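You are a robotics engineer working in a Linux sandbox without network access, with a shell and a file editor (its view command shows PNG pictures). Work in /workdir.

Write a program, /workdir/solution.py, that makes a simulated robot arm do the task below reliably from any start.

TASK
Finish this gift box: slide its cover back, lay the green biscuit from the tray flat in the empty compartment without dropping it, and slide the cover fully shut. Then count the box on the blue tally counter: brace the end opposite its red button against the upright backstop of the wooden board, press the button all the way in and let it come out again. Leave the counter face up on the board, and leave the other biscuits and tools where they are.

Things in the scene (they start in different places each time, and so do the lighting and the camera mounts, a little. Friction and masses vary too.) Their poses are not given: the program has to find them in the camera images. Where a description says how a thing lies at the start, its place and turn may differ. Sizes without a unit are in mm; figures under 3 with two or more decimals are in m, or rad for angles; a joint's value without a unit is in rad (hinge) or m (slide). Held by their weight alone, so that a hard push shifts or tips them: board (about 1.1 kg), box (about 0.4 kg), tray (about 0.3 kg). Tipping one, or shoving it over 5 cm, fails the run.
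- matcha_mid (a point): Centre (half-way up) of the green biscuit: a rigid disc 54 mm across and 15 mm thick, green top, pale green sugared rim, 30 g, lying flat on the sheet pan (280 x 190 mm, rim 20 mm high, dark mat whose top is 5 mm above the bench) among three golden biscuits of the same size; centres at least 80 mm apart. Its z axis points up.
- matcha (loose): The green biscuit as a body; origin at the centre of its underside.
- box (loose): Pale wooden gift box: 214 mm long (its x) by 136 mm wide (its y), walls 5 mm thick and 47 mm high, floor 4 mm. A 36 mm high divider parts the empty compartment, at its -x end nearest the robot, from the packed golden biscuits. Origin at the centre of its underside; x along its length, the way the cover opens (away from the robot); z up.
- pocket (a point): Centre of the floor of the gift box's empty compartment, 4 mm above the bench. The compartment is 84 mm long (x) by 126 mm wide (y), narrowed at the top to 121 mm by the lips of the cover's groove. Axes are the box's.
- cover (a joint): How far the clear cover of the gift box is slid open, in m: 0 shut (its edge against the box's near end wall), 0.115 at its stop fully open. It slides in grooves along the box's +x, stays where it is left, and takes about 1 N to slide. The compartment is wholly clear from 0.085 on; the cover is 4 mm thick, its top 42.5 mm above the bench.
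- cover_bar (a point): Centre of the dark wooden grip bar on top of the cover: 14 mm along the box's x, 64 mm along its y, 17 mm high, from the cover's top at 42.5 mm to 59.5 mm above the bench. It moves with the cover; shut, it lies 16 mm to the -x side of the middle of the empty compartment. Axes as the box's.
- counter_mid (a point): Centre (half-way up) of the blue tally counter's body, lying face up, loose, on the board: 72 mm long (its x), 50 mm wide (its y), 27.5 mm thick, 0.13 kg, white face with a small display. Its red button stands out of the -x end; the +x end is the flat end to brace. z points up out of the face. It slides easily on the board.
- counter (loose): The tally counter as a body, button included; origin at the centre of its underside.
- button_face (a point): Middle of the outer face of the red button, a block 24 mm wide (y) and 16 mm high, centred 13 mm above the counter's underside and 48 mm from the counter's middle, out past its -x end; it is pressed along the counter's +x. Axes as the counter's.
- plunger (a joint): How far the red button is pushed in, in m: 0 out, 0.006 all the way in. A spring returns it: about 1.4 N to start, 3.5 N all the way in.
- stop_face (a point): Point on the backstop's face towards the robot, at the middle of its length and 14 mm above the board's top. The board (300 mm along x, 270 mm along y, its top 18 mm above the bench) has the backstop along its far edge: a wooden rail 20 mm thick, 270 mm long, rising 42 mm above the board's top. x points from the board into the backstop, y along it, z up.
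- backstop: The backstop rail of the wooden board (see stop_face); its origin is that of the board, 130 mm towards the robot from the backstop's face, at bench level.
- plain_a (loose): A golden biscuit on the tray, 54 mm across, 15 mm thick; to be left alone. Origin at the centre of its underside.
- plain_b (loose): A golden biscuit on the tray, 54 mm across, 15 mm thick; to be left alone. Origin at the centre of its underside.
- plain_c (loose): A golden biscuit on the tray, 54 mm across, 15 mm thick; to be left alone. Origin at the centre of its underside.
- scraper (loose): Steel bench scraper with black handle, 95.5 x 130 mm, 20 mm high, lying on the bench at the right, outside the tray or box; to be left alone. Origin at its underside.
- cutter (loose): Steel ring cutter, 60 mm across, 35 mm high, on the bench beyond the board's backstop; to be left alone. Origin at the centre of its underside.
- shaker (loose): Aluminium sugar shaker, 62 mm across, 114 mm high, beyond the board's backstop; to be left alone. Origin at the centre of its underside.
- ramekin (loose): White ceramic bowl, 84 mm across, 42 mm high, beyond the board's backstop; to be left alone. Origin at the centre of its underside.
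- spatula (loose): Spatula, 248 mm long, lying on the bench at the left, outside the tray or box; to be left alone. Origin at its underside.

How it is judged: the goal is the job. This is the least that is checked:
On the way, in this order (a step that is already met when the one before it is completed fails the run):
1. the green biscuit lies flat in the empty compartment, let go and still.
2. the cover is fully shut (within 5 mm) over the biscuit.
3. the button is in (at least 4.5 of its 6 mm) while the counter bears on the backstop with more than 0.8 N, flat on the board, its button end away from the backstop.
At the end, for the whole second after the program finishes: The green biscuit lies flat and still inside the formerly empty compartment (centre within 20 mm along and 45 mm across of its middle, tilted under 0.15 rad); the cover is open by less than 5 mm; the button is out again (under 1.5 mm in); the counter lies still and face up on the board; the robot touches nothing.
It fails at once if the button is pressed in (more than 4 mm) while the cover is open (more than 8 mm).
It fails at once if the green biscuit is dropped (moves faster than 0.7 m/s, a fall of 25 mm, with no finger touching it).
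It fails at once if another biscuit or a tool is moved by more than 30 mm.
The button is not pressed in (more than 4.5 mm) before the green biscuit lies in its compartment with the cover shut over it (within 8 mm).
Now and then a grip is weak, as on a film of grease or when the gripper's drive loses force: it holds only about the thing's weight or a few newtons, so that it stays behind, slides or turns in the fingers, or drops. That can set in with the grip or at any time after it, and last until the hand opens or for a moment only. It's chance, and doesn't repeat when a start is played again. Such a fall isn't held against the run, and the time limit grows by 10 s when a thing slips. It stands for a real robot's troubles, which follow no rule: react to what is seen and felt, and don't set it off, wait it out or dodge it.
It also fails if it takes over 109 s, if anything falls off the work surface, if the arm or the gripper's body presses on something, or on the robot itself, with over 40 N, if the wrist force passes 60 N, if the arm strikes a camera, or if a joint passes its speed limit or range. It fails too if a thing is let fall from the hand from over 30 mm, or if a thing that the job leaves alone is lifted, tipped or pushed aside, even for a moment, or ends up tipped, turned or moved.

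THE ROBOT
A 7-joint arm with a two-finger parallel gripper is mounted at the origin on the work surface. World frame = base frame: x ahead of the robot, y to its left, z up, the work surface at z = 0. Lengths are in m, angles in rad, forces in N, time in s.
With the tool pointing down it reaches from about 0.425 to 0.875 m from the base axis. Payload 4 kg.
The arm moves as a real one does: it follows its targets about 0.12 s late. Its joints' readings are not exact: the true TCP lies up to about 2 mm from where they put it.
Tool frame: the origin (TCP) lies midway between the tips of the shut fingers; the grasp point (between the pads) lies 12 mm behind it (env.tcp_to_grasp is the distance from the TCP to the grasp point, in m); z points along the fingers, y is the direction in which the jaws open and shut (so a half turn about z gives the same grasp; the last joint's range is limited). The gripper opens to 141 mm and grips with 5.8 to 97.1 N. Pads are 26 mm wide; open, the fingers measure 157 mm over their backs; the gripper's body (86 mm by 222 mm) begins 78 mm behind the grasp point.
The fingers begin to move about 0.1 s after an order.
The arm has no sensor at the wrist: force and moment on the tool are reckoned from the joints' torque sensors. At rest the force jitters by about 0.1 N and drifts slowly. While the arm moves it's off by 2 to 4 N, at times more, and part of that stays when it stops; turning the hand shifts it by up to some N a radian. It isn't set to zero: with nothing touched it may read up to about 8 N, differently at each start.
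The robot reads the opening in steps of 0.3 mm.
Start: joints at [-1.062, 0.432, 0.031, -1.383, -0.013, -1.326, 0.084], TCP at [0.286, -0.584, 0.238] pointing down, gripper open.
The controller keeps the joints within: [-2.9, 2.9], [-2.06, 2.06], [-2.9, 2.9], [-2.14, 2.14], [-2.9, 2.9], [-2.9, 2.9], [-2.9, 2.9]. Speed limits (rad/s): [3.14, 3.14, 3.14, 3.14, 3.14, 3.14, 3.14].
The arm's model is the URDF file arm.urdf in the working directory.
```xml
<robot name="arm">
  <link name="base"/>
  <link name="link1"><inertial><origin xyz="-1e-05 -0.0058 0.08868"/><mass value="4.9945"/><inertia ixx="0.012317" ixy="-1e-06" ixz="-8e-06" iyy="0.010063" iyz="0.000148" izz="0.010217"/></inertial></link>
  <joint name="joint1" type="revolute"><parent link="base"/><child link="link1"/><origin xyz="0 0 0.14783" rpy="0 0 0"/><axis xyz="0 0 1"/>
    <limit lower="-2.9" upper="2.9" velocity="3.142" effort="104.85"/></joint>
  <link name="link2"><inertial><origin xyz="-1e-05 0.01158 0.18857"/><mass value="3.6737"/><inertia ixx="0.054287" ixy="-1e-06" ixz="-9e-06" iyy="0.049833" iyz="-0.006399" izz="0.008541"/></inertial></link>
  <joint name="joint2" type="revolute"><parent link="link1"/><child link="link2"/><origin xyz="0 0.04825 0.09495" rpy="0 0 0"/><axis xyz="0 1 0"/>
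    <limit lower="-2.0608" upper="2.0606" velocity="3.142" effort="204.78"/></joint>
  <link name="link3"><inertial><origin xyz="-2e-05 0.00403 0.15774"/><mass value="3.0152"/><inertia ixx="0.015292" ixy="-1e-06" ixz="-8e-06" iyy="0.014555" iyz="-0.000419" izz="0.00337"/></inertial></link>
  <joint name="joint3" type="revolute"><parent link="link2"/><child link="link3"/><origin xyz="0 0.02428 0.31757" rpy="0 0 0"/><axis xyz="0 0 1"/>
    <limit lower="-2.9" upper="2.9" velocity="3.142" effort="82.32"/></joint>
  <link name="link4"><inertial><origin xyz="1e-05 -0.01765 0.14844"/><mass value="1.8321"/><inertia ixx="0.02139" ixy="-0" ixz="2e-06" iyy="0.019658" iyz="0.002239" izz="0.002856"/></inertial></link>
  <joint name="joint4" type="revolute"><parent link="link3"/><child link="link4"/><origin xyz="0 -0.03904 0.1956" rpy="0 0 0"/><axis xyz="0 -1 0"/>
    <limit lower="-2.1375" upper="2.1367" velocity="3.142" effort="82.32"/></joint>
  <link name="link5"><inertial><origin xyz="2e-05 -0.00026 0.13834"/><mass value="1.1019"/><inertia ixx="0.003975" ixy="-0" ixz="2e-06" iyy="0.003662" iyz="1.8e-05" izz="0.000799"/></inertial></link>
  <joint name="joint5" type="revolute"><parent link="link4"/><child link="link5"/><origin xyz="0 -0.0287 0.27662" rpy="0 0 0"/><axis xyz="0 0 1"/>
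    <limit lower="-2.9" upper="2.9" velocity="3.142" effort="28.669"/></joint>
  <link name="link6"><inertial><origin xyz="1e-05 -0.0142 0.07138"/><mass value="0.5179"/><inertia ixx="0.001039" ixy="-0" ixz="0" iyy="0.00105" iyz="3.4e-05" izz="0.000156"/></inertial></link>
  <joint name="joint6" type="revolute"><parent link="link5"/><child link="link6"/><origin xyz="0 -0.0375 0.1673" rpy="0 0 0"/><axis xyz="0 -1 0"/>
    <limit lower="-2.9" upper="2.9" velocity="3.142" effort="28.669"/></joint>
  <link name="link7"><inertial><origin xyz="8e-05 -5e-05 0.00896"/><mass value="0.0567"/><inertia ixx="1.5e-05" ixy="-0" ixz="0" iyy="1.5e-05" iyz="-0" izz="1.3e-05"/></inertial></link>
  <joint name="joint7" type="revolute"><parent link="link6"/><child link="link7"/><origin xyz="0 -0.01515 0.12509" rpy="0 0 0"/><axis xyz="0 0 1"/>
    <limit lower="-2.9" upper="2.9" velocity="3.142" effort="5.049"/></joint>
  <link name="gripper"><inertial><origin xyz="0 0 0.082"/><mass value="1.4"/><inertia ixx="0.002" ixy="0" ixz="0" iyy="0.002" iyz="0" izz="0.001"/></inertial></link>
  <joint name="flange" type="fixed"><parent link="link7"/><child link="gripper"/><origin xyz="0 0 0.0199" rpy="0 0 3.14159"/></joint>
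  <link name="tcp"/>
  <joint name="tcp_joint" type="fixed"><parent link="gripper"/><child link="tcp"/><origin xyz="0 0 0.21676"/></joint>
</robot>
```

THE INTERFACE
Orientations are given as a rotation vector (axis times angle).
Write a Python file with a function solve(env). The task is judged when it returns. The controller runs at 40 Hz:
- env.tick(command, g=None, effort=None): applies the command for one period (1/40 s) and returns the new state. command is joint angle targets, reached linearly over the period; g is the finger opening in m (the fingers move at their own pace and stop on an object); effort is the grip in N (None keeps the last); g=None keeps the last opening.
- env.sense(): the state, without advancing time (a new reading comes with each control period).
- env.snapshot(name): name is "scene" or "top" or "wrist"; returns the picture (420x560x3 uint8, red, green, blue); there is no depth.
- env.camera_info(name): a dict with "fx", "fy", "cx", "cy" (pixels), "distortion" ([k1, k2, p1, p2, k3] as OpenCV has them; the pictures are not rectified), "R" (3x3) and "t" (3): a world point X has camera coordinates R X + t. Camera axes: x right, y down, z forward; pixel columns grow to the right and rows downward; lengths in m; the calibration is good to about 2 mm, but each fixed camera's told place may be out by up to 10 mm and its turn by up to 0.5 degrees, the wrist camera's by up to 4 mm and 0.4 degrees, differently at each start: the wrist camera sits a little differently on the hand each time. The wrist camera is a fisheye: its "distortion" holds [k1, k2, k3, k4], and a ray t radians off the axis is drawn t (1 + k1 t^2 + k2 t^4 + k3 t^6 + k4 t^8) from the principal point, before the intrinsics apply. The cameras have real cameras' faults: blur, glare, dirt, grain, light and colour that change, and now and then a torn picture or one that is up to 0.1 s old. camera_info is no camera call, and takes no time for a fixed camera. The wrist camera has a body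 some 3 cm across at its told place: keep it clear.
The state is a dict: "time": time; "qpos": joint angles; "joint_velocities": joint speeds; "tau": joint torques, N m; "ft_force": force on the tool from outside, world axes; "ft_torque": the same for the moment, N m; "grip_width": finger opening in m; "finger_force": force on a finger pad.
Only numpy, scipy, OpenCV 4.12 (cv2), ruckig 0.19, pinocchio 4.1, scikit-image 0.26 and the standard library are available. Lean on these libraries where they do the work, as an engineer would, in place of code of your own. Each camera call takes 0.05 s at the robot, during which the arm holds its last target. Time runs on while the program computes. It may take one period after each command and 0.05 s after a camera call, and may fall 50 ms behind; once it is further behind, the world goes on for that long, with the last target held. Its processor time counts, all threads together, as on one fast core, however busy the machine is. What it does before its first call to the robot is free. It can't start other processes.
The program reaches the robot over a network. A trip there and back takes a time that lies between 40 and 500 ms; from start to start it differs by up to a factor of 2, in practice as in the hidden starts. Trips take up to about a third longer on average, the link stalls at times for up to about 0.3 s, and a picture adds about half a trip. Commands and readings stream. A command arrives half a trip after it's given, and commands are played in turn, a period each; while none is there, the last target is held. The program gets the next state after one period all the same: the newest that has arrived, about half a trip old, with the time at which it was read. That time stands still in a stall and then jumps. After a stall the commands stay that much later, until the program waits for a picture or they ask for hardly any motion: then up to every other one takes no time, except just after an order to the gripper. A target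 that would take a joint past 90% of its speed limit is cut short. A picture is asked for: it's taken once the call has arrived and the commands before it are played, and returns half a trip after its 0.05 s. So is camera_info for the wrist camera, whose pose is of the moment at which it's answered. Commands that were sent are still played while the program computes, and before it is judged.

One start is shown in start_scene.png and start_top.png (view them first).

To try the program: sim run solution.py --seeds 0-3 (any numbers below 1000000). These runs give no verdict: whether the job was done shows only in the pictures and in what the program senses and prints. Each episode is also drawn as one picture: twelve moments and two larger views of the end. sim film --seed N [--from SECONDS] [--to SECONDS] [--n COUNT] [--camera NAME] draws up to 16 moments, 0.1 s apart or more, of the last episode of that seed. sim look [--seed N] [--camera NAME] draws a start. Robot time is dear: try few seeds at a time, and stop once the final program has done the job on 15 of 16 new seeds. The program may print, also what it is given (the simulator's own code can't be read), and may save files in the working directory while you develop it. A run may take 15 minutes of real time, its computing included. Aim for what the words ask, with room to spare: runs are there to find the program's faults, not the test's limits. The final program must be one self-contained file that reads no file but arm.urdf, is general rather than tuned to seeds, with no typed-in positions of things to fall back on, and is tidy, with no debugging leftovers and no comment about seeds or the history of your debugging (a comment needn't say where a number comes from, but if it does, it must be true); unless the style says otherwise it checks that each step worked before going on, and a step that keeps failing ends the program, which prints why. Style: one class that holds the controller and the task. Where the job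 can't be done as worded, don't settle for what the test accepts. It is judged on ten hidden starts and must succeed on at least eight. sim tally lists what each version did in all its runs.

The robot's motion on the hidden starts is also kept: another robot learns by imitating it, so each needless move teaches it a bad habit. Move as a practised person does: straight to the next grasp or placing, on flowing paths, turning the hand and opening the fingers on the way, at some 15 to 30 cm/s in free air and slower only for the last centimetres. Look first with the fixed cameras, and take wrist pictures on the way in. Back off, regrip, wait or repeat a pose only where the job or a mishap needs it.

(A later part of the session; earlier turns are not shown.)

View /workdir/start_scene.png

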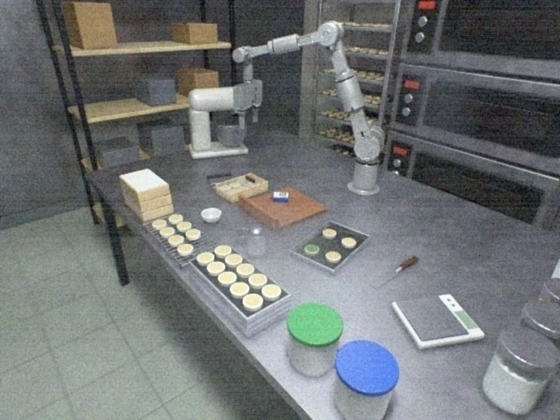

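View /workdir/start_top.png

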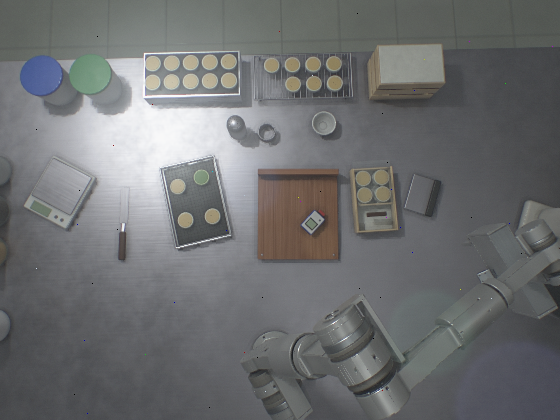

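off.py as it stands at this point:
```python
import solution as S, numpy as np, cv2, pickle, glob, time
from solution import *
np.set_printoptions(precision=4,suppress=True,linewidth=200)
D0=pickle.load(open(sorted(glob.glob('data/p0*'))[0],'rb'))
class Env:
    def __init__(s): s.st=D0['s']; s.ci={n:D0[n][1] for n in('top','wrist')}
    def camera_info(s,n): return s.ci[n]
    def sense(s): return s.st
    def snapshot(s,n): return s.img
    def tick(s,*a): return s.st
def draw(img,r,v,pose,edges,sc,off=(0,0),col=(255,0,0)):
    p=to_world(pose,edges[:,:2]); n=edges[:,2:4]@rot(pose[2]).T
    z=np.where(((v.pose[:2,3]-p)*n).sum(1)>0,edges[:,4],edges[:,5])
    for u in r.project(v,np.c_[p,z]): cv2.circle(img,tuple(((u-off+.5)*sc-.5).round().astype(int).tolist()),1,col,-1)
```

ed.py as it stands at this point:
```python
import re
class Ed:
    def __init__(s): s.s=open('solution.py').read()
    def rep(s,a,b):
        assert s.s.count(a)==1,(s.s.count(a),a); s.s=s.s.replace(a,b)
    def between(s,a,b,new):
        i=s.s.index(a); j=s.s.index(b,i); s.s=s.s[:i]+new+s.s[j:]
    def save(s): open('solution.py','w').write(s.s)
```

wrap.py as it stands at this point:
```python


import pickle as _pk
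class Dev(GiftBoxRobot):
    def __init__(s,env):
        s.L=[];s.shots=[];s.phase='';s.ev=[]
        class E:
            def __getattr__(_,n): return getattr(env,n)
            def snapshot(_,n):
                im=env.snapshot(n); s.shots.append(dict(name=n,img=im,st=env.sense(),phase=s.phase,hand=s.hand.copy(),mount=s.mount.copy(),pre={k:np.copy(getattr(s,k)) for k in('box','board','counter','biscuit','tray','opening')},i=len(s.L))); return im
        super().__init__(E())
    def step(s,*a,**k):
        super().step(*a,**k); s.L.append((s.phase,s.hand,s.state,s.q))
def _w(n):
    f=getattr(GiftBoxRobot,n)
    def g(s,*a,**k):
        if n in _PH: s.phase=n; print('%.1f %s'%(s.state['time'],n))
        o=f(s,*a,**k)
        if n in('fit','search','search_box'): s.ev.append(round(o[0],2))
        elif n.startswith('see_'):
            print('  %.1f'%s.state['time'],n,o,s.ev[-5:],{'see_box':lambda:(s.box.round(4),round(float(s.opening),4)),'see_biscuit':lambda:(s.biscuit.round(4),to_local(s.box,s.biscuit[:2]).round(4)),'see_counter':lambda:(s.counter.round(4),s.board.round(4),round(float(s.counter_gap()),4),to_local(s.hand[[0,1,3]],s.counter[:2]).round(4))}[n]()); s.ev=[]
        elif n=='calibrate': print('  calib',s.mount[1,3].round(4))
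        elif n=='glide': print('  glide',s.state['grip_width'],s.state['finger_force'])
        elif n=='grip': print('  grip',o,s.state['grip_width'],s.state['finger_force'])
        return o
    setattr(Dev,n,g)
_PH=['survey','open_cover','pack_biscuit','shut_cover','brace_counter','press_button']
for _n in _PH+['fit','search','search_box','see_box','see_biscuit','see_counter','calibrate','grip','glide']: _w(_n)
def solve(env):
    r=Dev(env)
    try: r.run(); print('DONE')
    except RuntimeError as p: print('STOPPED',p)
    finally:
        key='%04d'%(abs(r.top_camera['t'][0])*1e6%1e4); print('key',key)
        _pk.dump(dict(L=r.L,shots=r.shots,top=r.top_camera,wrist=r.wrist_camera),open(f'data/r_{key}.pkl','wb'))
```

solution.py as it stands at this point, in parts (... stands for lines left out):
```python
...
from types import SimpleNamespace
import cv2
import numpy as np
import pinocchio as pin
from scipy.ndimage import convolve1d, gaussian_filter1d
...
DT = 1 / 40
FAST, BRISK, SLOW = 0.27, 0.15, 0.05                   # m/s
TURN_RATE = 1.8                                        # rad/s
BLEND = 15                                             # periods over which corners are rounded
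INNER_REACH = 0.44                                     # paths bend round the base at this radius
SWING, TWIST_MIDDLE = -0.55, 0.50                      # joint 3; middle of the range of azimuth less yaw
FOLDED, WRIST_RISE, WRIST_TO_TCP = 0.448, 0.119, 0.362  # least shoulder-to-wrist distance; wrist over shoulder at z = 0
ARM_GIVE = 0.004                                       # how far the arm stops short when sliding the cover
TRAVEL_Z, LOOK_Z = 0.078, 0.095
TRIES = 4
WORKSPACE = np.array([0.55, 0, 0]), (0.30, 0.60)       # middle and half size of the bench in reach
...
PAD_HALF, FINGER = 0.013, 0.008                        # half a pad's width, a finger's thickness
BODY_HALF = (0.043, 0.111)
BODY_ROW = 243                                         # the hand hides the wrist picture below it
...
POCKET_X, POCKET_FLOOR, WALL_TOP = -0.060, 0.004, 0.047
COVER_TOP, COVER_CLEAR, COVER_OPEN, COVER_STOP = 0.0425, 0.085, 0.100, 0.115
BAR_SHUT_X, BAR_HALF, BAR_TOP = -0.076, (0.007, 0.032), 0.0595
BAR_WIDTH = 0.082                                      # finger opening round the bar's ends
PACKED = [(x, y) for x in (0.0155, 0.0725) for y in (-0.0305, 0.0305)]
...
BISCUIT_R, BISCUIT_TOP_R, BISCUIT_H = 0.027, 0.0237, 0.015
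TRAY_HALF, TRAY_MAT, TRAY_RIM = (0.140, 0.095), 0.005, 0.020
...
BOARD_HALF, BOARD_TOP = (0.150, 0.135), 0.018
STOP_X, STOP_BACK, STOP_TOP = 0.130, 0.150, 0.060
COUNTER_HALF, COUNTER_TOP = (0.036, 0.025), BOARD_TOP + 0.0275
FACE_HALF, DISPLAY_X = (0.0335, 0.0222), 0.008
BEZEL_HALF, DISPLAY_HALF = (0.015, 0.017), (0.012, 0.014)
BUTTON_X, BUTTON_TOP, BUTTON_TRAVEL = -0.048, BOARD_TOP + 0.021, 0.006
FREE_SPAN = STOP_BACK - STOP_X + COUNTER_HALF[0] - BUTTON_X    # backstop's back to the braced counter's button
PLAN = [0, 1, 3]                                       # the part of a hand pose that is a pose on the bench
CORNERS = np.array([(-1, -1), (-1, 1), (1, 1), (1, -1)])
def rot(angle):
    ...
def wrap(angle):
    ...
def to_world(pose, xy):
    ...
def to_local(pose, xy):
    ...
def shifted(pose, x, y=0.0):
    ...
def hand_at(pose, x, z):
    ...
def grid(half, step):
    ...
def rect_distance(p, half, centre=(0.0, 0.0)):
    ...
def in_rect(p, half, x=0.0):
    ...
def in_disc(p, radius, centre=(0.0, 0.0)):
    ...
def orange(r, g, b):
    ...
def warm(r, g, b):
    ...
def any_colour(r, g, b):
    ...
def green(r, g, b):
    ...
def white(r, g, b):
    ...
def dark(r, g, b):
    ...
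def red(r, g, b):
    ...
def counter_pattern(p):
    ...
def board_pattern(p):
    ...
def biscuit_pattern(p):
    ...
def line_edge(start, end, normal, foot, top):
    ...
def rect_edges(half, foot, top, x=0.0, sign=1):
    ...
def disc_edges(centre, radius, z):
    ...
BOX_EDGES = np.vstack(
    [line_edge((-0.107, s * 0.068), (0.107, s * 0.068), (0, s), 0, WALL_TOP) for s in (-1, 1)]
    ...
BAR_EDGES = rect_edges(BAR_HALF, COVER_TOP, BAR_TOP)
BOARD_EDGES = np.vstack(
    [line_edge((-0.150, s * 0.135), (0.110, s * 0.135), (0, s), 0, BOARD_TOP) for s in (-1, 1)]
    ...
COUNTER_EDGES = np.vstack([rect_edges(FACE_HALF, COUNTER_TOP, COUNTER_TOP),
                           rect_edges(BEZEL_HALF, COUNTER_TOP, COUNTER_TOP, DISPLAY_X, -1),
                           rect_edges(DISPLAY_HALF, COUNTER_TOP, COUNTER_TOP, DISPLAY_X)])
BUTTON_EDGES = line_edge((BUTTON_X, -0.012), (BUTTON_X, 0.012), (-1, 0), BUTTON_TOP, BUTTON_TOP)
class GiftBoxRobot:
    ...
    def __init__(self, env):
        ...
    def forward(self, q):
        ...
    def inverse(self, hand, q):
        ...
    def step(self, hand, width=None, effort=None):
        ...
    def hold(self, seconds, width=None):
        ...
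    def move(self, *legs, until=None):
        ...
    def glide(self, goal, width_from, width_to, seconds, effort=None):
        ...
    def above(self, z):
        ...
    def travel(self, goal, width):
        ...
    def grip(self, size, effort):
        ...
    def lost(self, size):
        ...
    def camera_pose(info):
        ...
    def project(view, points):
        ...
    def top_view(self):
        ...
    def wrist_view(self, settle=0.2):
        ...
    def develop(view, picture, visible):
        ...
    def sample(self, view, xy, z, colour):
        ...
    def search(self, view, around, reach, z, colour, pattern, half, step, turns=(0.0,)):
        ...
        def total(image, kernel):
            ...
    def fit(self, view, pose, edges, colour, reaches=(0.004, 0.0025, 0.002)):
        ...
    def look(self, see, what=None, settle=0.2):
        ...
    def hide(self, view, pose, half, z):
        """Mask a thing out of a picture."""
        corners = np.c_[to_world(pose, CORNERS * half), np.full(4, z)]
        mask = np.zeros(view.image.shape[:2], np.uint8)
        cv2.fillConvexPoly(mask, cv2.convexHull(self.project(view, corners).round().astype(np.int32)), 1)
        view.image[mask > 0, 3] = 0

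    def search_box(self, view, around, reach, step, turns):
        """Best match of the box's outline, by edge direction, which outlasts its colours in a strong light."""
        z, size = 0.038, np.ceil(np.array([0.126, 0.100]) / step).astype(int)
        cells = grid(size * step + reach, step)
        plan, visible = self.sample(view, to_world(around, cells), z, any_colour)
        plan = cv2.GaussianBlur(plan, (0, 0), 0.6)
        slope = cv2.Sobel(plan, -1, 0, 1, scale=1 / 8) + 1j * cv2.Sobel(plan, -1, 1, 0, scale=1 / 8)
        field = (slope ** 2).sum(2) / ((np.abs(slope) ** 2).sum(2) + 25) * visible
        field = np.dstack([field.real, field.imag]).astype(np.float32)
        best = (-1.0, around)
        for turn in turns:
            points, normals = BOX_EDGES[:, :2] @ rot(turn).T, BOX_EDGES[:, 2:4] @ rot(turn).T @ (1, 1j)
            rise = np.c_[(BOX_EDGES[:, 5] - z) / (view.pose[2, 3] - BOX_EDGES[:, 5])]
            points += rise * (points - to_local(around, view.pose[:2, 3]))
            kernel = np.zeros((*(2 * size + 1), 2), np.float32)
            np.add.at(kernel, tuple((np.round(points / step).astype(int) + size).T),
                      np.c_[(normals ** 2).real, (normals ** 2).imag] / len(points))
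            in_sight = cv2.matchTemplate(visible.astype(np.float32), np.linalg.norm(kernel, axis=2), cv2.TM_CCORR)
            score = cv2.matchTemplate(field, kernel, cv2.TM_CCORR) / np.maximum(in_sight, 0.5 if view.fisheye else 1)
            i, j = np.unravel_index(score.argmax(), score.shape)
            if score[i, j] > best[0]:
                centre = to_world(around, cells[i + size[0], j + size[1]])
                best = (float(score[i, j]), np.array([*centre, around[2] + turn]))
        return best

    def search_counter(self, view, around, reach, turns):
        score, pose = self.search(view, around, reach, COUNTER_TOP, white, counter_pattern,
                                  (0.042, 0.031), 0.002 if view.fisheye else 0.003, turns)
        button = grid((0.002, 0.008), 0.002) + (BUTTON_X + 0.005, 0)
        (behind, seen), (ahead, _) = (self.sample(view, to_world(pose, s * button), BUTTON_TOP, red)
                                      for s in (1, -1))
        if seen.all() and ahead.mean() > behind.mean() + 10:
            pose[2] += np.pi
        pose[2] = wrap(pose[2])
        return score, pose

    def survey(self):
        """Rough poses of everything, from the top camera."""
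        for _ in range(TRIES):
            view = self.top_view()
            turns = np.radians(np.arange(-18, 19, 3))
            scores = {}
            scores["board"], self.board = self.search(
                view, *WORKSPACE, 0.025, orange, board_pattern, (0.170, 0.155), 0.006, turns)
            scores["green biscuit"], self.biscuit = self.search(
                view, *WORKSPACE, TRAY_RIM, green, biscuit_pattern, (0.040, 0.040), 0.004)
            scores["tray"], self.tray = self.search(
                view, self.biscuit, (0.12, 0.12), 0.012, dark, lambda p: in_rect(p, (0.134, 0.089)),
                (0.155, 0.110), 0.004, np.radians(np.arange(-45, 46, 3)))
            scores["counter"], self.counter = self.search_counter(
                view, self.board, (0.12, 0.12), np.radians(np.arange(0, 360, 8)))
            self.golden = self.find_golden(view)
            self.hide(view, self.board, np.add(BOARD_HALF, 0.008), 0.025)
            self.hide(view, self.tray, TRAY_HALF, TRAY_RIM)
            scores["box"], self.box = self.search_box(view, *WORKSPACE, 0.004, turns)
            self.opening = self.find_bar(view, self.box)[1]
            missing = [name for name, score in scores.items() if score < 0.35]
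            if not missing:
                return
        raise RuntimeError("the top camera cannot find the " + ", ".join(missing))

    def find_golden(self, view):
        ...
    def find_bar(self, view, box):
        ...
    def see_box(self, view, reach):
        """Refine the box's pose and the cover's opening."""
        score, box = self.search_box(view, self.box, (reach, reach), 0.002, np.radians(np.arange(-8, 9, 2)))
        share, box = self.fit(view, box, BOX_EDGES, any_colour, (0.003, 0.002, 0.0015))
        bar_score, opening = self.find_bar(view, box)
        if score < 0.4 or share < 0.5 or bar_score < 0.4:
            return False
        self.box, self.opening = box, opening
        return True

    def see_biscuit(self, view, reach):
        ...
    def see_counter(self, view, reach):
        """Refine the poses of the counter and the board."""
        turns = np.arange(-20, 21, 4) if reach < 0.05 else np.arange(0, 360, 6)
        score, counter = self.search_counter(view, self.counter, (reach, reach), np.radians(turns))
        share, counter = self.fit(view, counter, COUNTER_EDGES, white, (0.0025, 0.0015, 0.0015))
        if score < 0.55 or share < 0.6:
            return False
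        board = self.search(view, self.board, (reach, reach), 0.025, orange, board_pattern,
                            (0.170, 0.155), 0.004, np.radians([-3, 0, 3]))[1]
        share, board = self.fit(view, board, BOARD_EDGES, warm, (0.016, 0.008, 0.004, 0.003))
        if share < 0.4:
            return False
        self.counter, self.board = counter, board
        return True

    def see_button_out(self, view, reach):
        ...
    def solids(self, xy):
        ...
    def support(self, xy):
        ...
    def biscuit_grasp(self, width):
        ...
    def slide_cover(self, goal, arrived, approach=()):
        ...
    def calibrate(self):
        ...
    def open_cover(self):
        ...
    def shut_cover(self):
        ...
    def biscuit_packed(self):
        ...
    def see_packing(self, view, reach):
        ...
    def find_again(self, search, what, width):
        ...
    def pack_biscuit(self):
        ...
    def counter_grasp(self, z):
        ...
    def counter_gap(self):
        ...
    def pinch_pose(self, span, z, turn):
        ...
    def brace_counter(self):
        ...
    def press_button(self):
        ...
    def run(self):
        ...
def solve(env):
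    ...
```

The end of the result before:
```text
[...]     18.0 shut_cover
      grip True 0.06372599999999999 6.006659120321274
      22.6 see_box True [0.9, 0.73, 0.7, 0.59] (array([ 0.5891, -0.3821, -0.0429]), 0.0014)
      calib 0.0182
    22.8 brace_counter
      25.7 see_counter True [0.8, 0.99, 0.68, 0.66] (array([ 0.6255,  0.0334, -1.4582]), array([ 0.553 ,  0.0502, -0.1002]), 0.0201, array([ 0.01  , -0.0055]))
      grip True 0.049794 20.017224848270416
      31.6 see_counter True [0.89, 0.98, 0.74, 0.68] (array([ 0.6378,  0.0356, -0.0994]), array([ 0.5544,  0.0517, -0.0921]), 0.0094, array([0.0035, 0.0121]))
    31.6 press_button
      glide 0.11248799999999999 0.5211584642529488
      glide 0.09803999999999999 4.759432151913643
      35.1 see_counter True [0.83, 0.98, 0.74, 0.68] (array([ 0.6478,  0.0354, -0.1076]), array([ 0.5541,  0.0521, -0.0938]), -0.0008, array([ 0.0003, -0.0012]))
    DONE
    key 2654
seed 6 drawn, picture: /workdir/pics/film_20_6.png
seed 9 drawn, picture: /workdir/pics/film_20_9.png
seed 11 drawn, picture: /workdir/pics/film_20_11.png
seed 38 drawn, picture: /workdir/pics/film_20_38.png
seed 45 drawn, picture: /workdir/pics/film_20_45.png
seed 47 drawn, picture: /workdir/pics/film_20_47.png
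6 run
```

```bash
cd /workdir; cat > rb.py <<'E'
from off import *
import sys
e=Env(); r=GiftBoxRobot(e); ims=[]
of=r.fit; log=[]
def ft(*a,**k):
    o=of(*a,**k); log.append((round(o[0],2),o[1])); return o
r.fit=ft
keys=sys.argv[1:] or [p[7:11] for p in sorted(glob.glob('data/r_*'))]
for k in keys:
    D=pickle.load(open(f'data/r_{k}.pkl','rb')); last=None
    for s in D['shots']:
        if s['name']!='wrist' or s['phase'] not in('brace_counter','press_button') or (last is not None and np.allclose(last,s['hand']) and s['phase']!='press_button'): continue
        last=s['hand']
        for n,v in s['pre'].items(): setattr(r,n,v.copy())
        r.mount=s['mount']; e.img=s['img']; e.st=s['st']; v=r.wrist_view(0); log.clear(); ok=r.see_counter(v,.03)
        print(k,ok,[l[0] for l in log],log[-1][1],round(r.counter_gap(),4))
        im=cv2.resize(e.img[80:260,170:390],None,fx=3,fy=3,interpolation=cv2.INTER_CUBIC); draw(im,r,v,log[-1][1],BOARD_EDGES,3,(170,80),(0,0,255)); ims.append(im)
while len(ims)%3: ims.append(ims[0]*0)
cv2.imwrite('m.png',np.vstack([np.hstack(ims[i:i+3]) for i in range(0,len(ims),3)])[...,::-1])
E
python rb.py 6250 2654 2543
```

View /workdir/m.png

```text
6250 True [1.0, 0.83] [ 0.5802  0.0019 -0.1179] 0.0941
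6250 True [0.96, 0.6] [ 0.5886 -0.0038 -0.103 ] 0.0113
6250 True [0.99, 0.59] [ 0.594  -0.004  -0.0985] 0.0046
2654 True [0.99, 0.66] [ 0.553   0.0502 -0.1002] 0.0201
2654 True [0.98, 0.68] [ 0.5544  0.0517 -0.0921] 0.0094
2654 True [0.98, 0.68] [ 0.5541  0.0521 -0.0938] -0.0008
2543 False [1.0, 0.32] [0.5925 0.0777 0.038 ] 0.16
```

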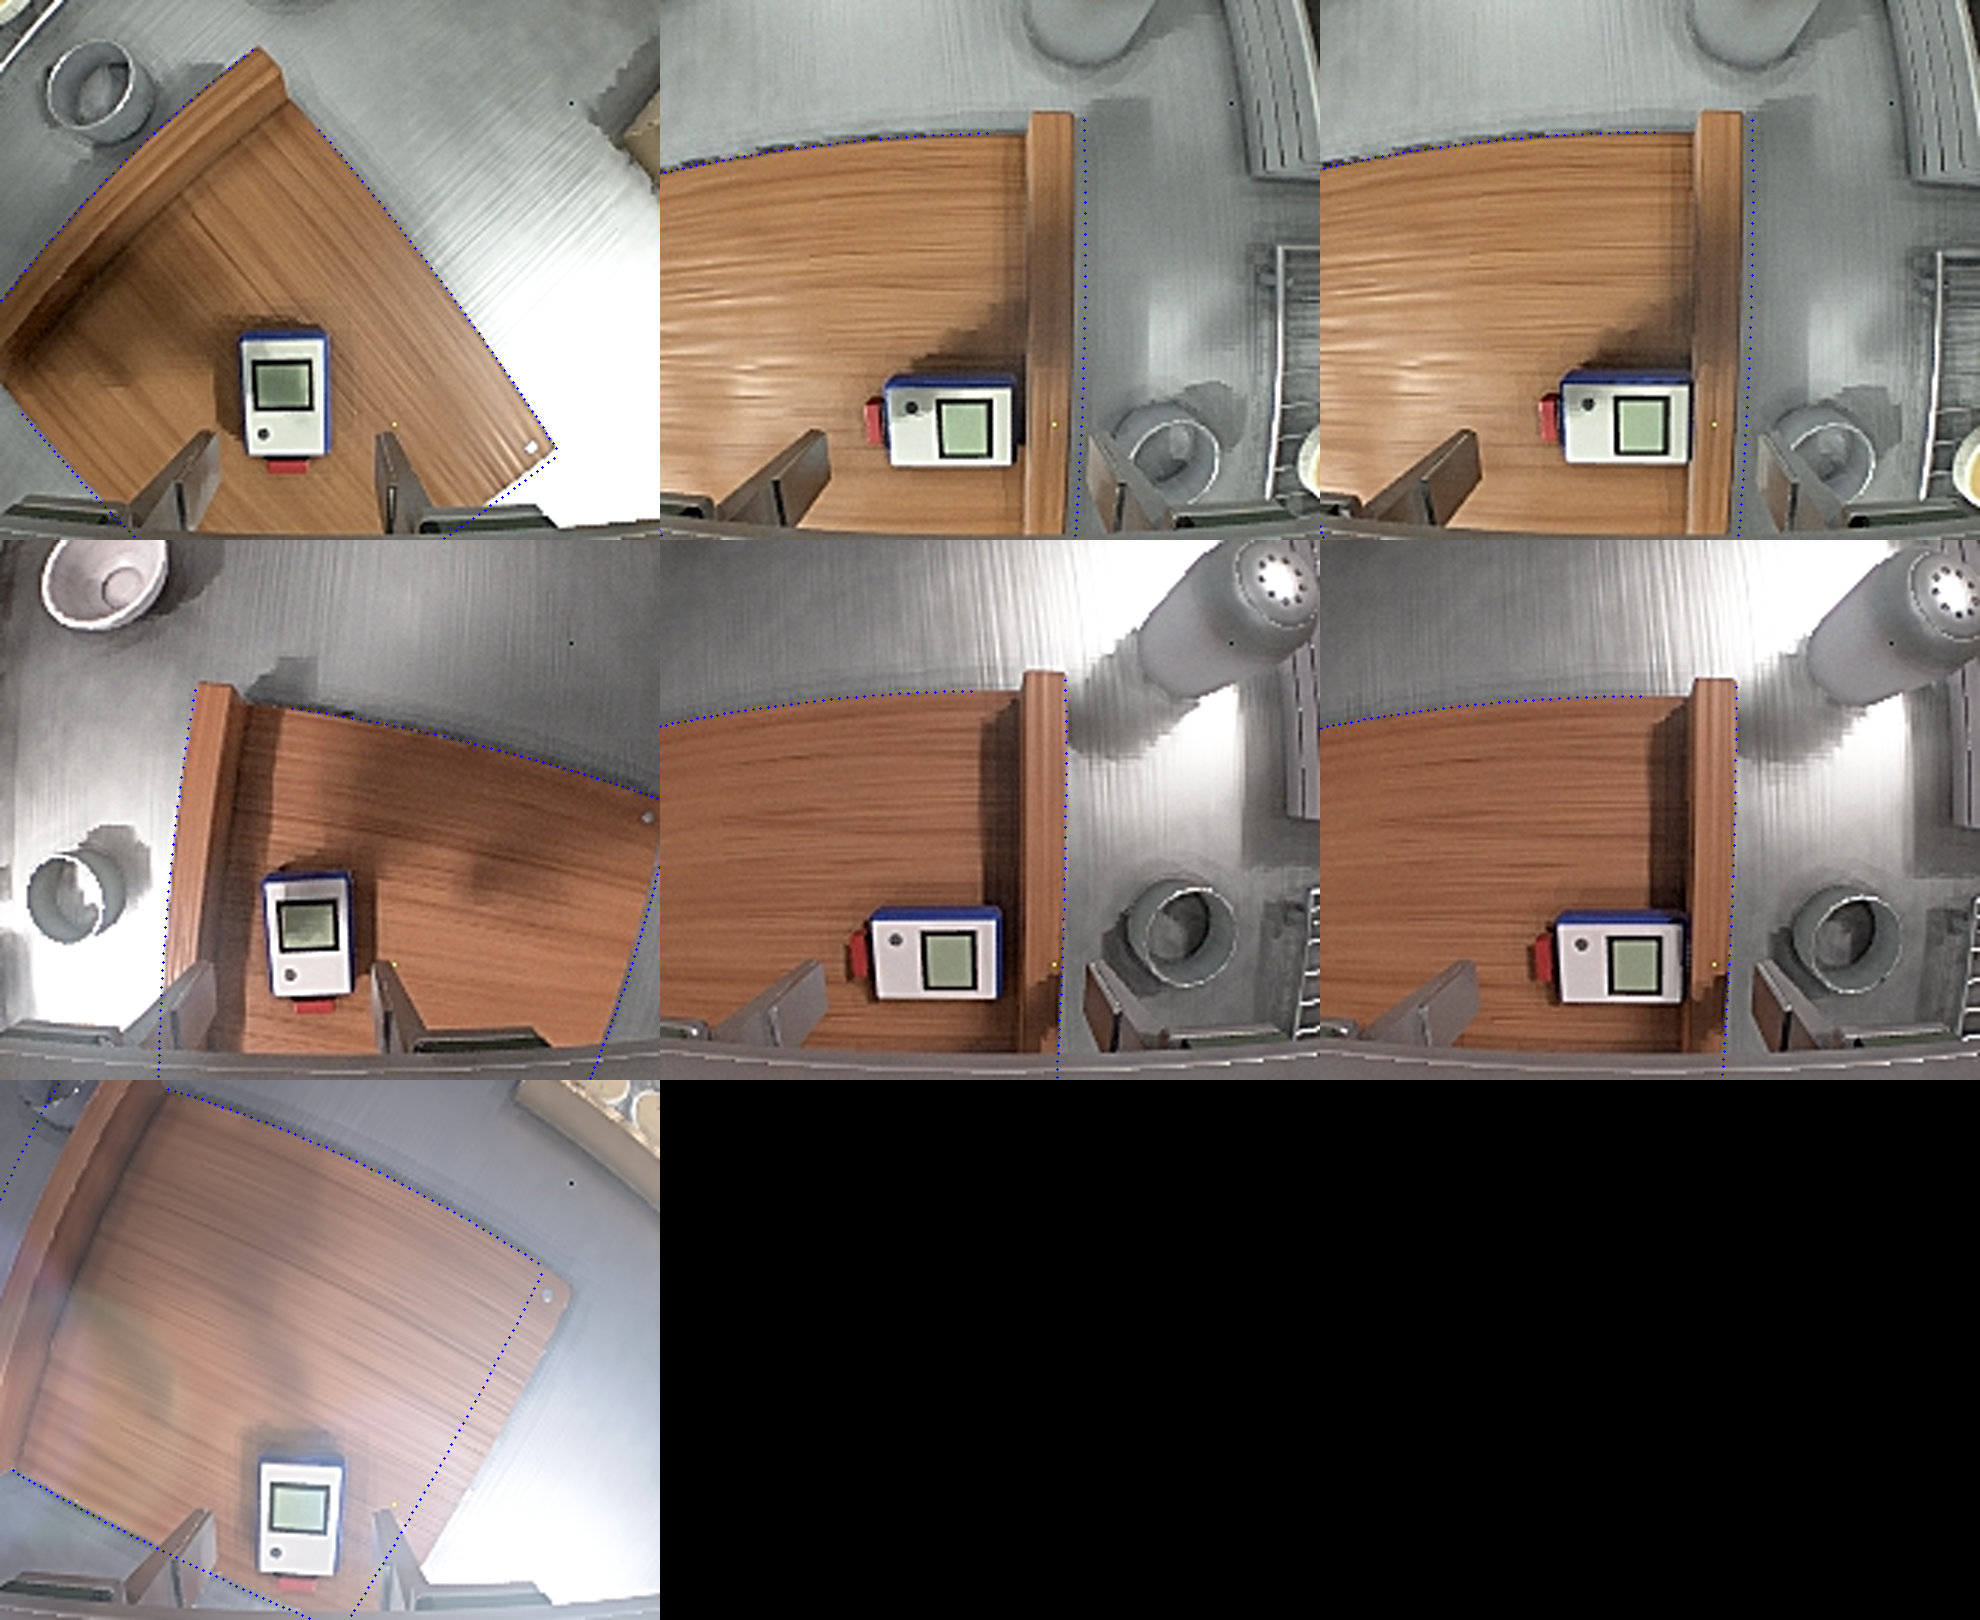

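```bash
cd /workdir; python - <<'E'
from ed import Ed
e=Ed()
e.between("    def search_box(","    def search_counter",'''    def search_outline(self, view, around, reach, edges, colour, step, turns):
        """Best match of an outline by edge direction, which outlasts colours in a strong light: (score, pose)."""
        z = edges[:, 5].mean()
        eye = to_local(around, view.pose[:2, 3])
        outlines = []
        for turn in turns:
            points, normals = edges[:, :2] @ rot(turn).T, edges[:, 2:4] @ rot(turn).T
            heights = np.where(((eye - points) * normals).sum(1) > 0, edges[:, 4], edges[:, 5])
            points += ((heights - z) / (view.pose[2, 3] - heights))[:, None] * (points - eye)
            outlines.append((np.round(points / step).astype(int), (normals @ (1, 1j)) ** 2 / len(edges)))
        size = np.max([np.abs(index) for index, _ in outlines], axis=(0, 1))
        cells = grid(size * step + reach, step)
        plan, visible = self.sample(view, to_world(around, cells), z, colour)
        plan = cv2.GaussianBlur(plan, (0, 0), 0.6)
        slope = np.atleast_3d(cv2.Sobel(plan, -1, 0, 1) + 1j * cv2.Sobel(plan, -1, 1, 0)) / 8
        field = (slope ** 2).sum(2) / ((np.abs(slope) ** 2).sum(2) + 25) * visible
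        field = np.dstack([field.real, field.imag]).astype(np.float32)
        best = (-1.0, around)
        for turn, (index, direction) in zip(turns, outlines):
            kernel = np.zeros((*(2 * size + 1), 2), np.float32)
            np.add.at(kernel, tuple((index + size).T), np.c_[direction.real, direction.imag])
            in_sight = cv2.matchTemplate(visible.astype(np.float32), np.linalg.norm(kernel, axis=2), cv2.TM_CCORR)
            score = cv2.matchTemplate(field, kernel, cv2.TM_CCORR) / np.maximum(in_sight, 0.5 if view.fisheye else 1)
            i, j = np.unravel_index(score.argmax(), score.shape)
            if score[i, j] > best[0]:
                centre = to_world(around, cells[i + size[0], j + size[1]])
                best = (float(score[i, j]), np.array([*centre, around[2] + turn]))
        return best

''')
e.rep("self.search_box(view, *WORKSPACE, 0.004, turns)","self.search_outline(view, *WORKSPACE, BOX_EDGES, any_colour, 0.004, turns)")
e.rep("self.search_box(view, self.box, (reach, reach), 0.002, np.radians(np.arange(-8, 9, 2)))","self.search_outline(view, self.box, (reach, reach), BOX_EDGES, any_colour, 0.002,\n                                         np.radians(np.arange(-8, 9, 2)))")
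e.rep("""self.search(view, self.board, (reach, reach), 0.025, orange, board_pattern,
                            (0.170, 0.155), 0.004, np.radians([-3, 0, 3]))[1]""","""self.search_outline(view, self.board, (reach, reach), BOARD_EDGES, warm, 0.005,
                                    np.radians(np.arange(-6, 7, 2)))[1]""")
e.rep("(0.016, 0.008, 0.004, 0.003)","(0.010, 0.006, 0.005)")
e.save()
E
sed -i 's/search_box/search_outline/g' wrap.py
cat > t3.py <<'E'
from off import *
e=Env(); r=GiftBoxRobot(e)
for k in [p[7:11] for p in sorted(glob.glob('data/r_*'))]:
    D=pickle.load(open(f'data/r_{k}.pkl','rb')); last=None; out=[]
    for s in D['shots']:
        if s['name']!='wrist' or (last is not None and np.allclose(last,s['hand'])) or s['phase']=='press_button': continue
        last=s['hand']
        for n,v in s['pre'].items(): setattr(r,n,v.copy())
        r.mount=s['mount']; e.img=s['img']; e.st=s['st']; v=r.wrist_view(0)
        if s['phase']=='brace_counter': E,c,p,st,re=BOARD_EDGES,warm,r.board,.005,(.01,.004,.003)
        elif s['phase'] in('open_cover','shut_cover'): E,c,p,st,re=BOX_EDGES,any_colour,r.box,.002,(.003,.002)
        else: continue
        p=r.search_outline(v,p,(.03,.03),E,c,st,np.radians(np.arange(-6,7,2)))[1]; z0=v.pose[2,3]; res=[]; dz=np.arange(-12,13)
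        for d in dz: v.pose[2,3]=z0+d/1000; res.append(r.fit(v,p,E,c,re)[0])
        res=gaussian_filter1d(np.array(res),1.5); out.append('%s %+d(%.2f)'%(s['phase'][:4],dz[res.argmax()],res.max()))
    print(k,*out,sep='  ')
E
python t3.py
```

```text
0976  open -2(0.75)  open +2(0.72)  shut -1(0.72)  brac +2(0.93)  brac +2(0.84)
1169  open +1(0.88)  open +2(0.76)  shut +1(0.87)  brac +3(0.86)  brac +3(0.84)
1569  open -1(0.89)  open +0(0.80)  shut -1(0.88)  brac +2(0.90)  brac +1(0.86)
2543  open +1(0.83)  open +3(0.79)  shut +1(0.72)  brac +3(0.87)
2654  open +3(0.87)  open +4(0.80)  shut +3(0.82)  brac +5(0.89)  brac +5(0.88)
6250  open +1(0.79)  open +3(0.76)  shut +1(0.75)  brac +3(0.92)  brac +6(0.82)
6800  open -1(0.85)  open +1(0.77)  shut +0(0.75)  brac +3(0.94)  brac +2(0.88)
9195  open -2(0.80)  open -1(0.71)  shut -2(0.70)  brac -1(0.95)  brac +1(0.83)
9656  open -1(0.85)  open +1(0.77)  shut +0(0.86)  brac +1(0.92)  brac +0(0.91)
```

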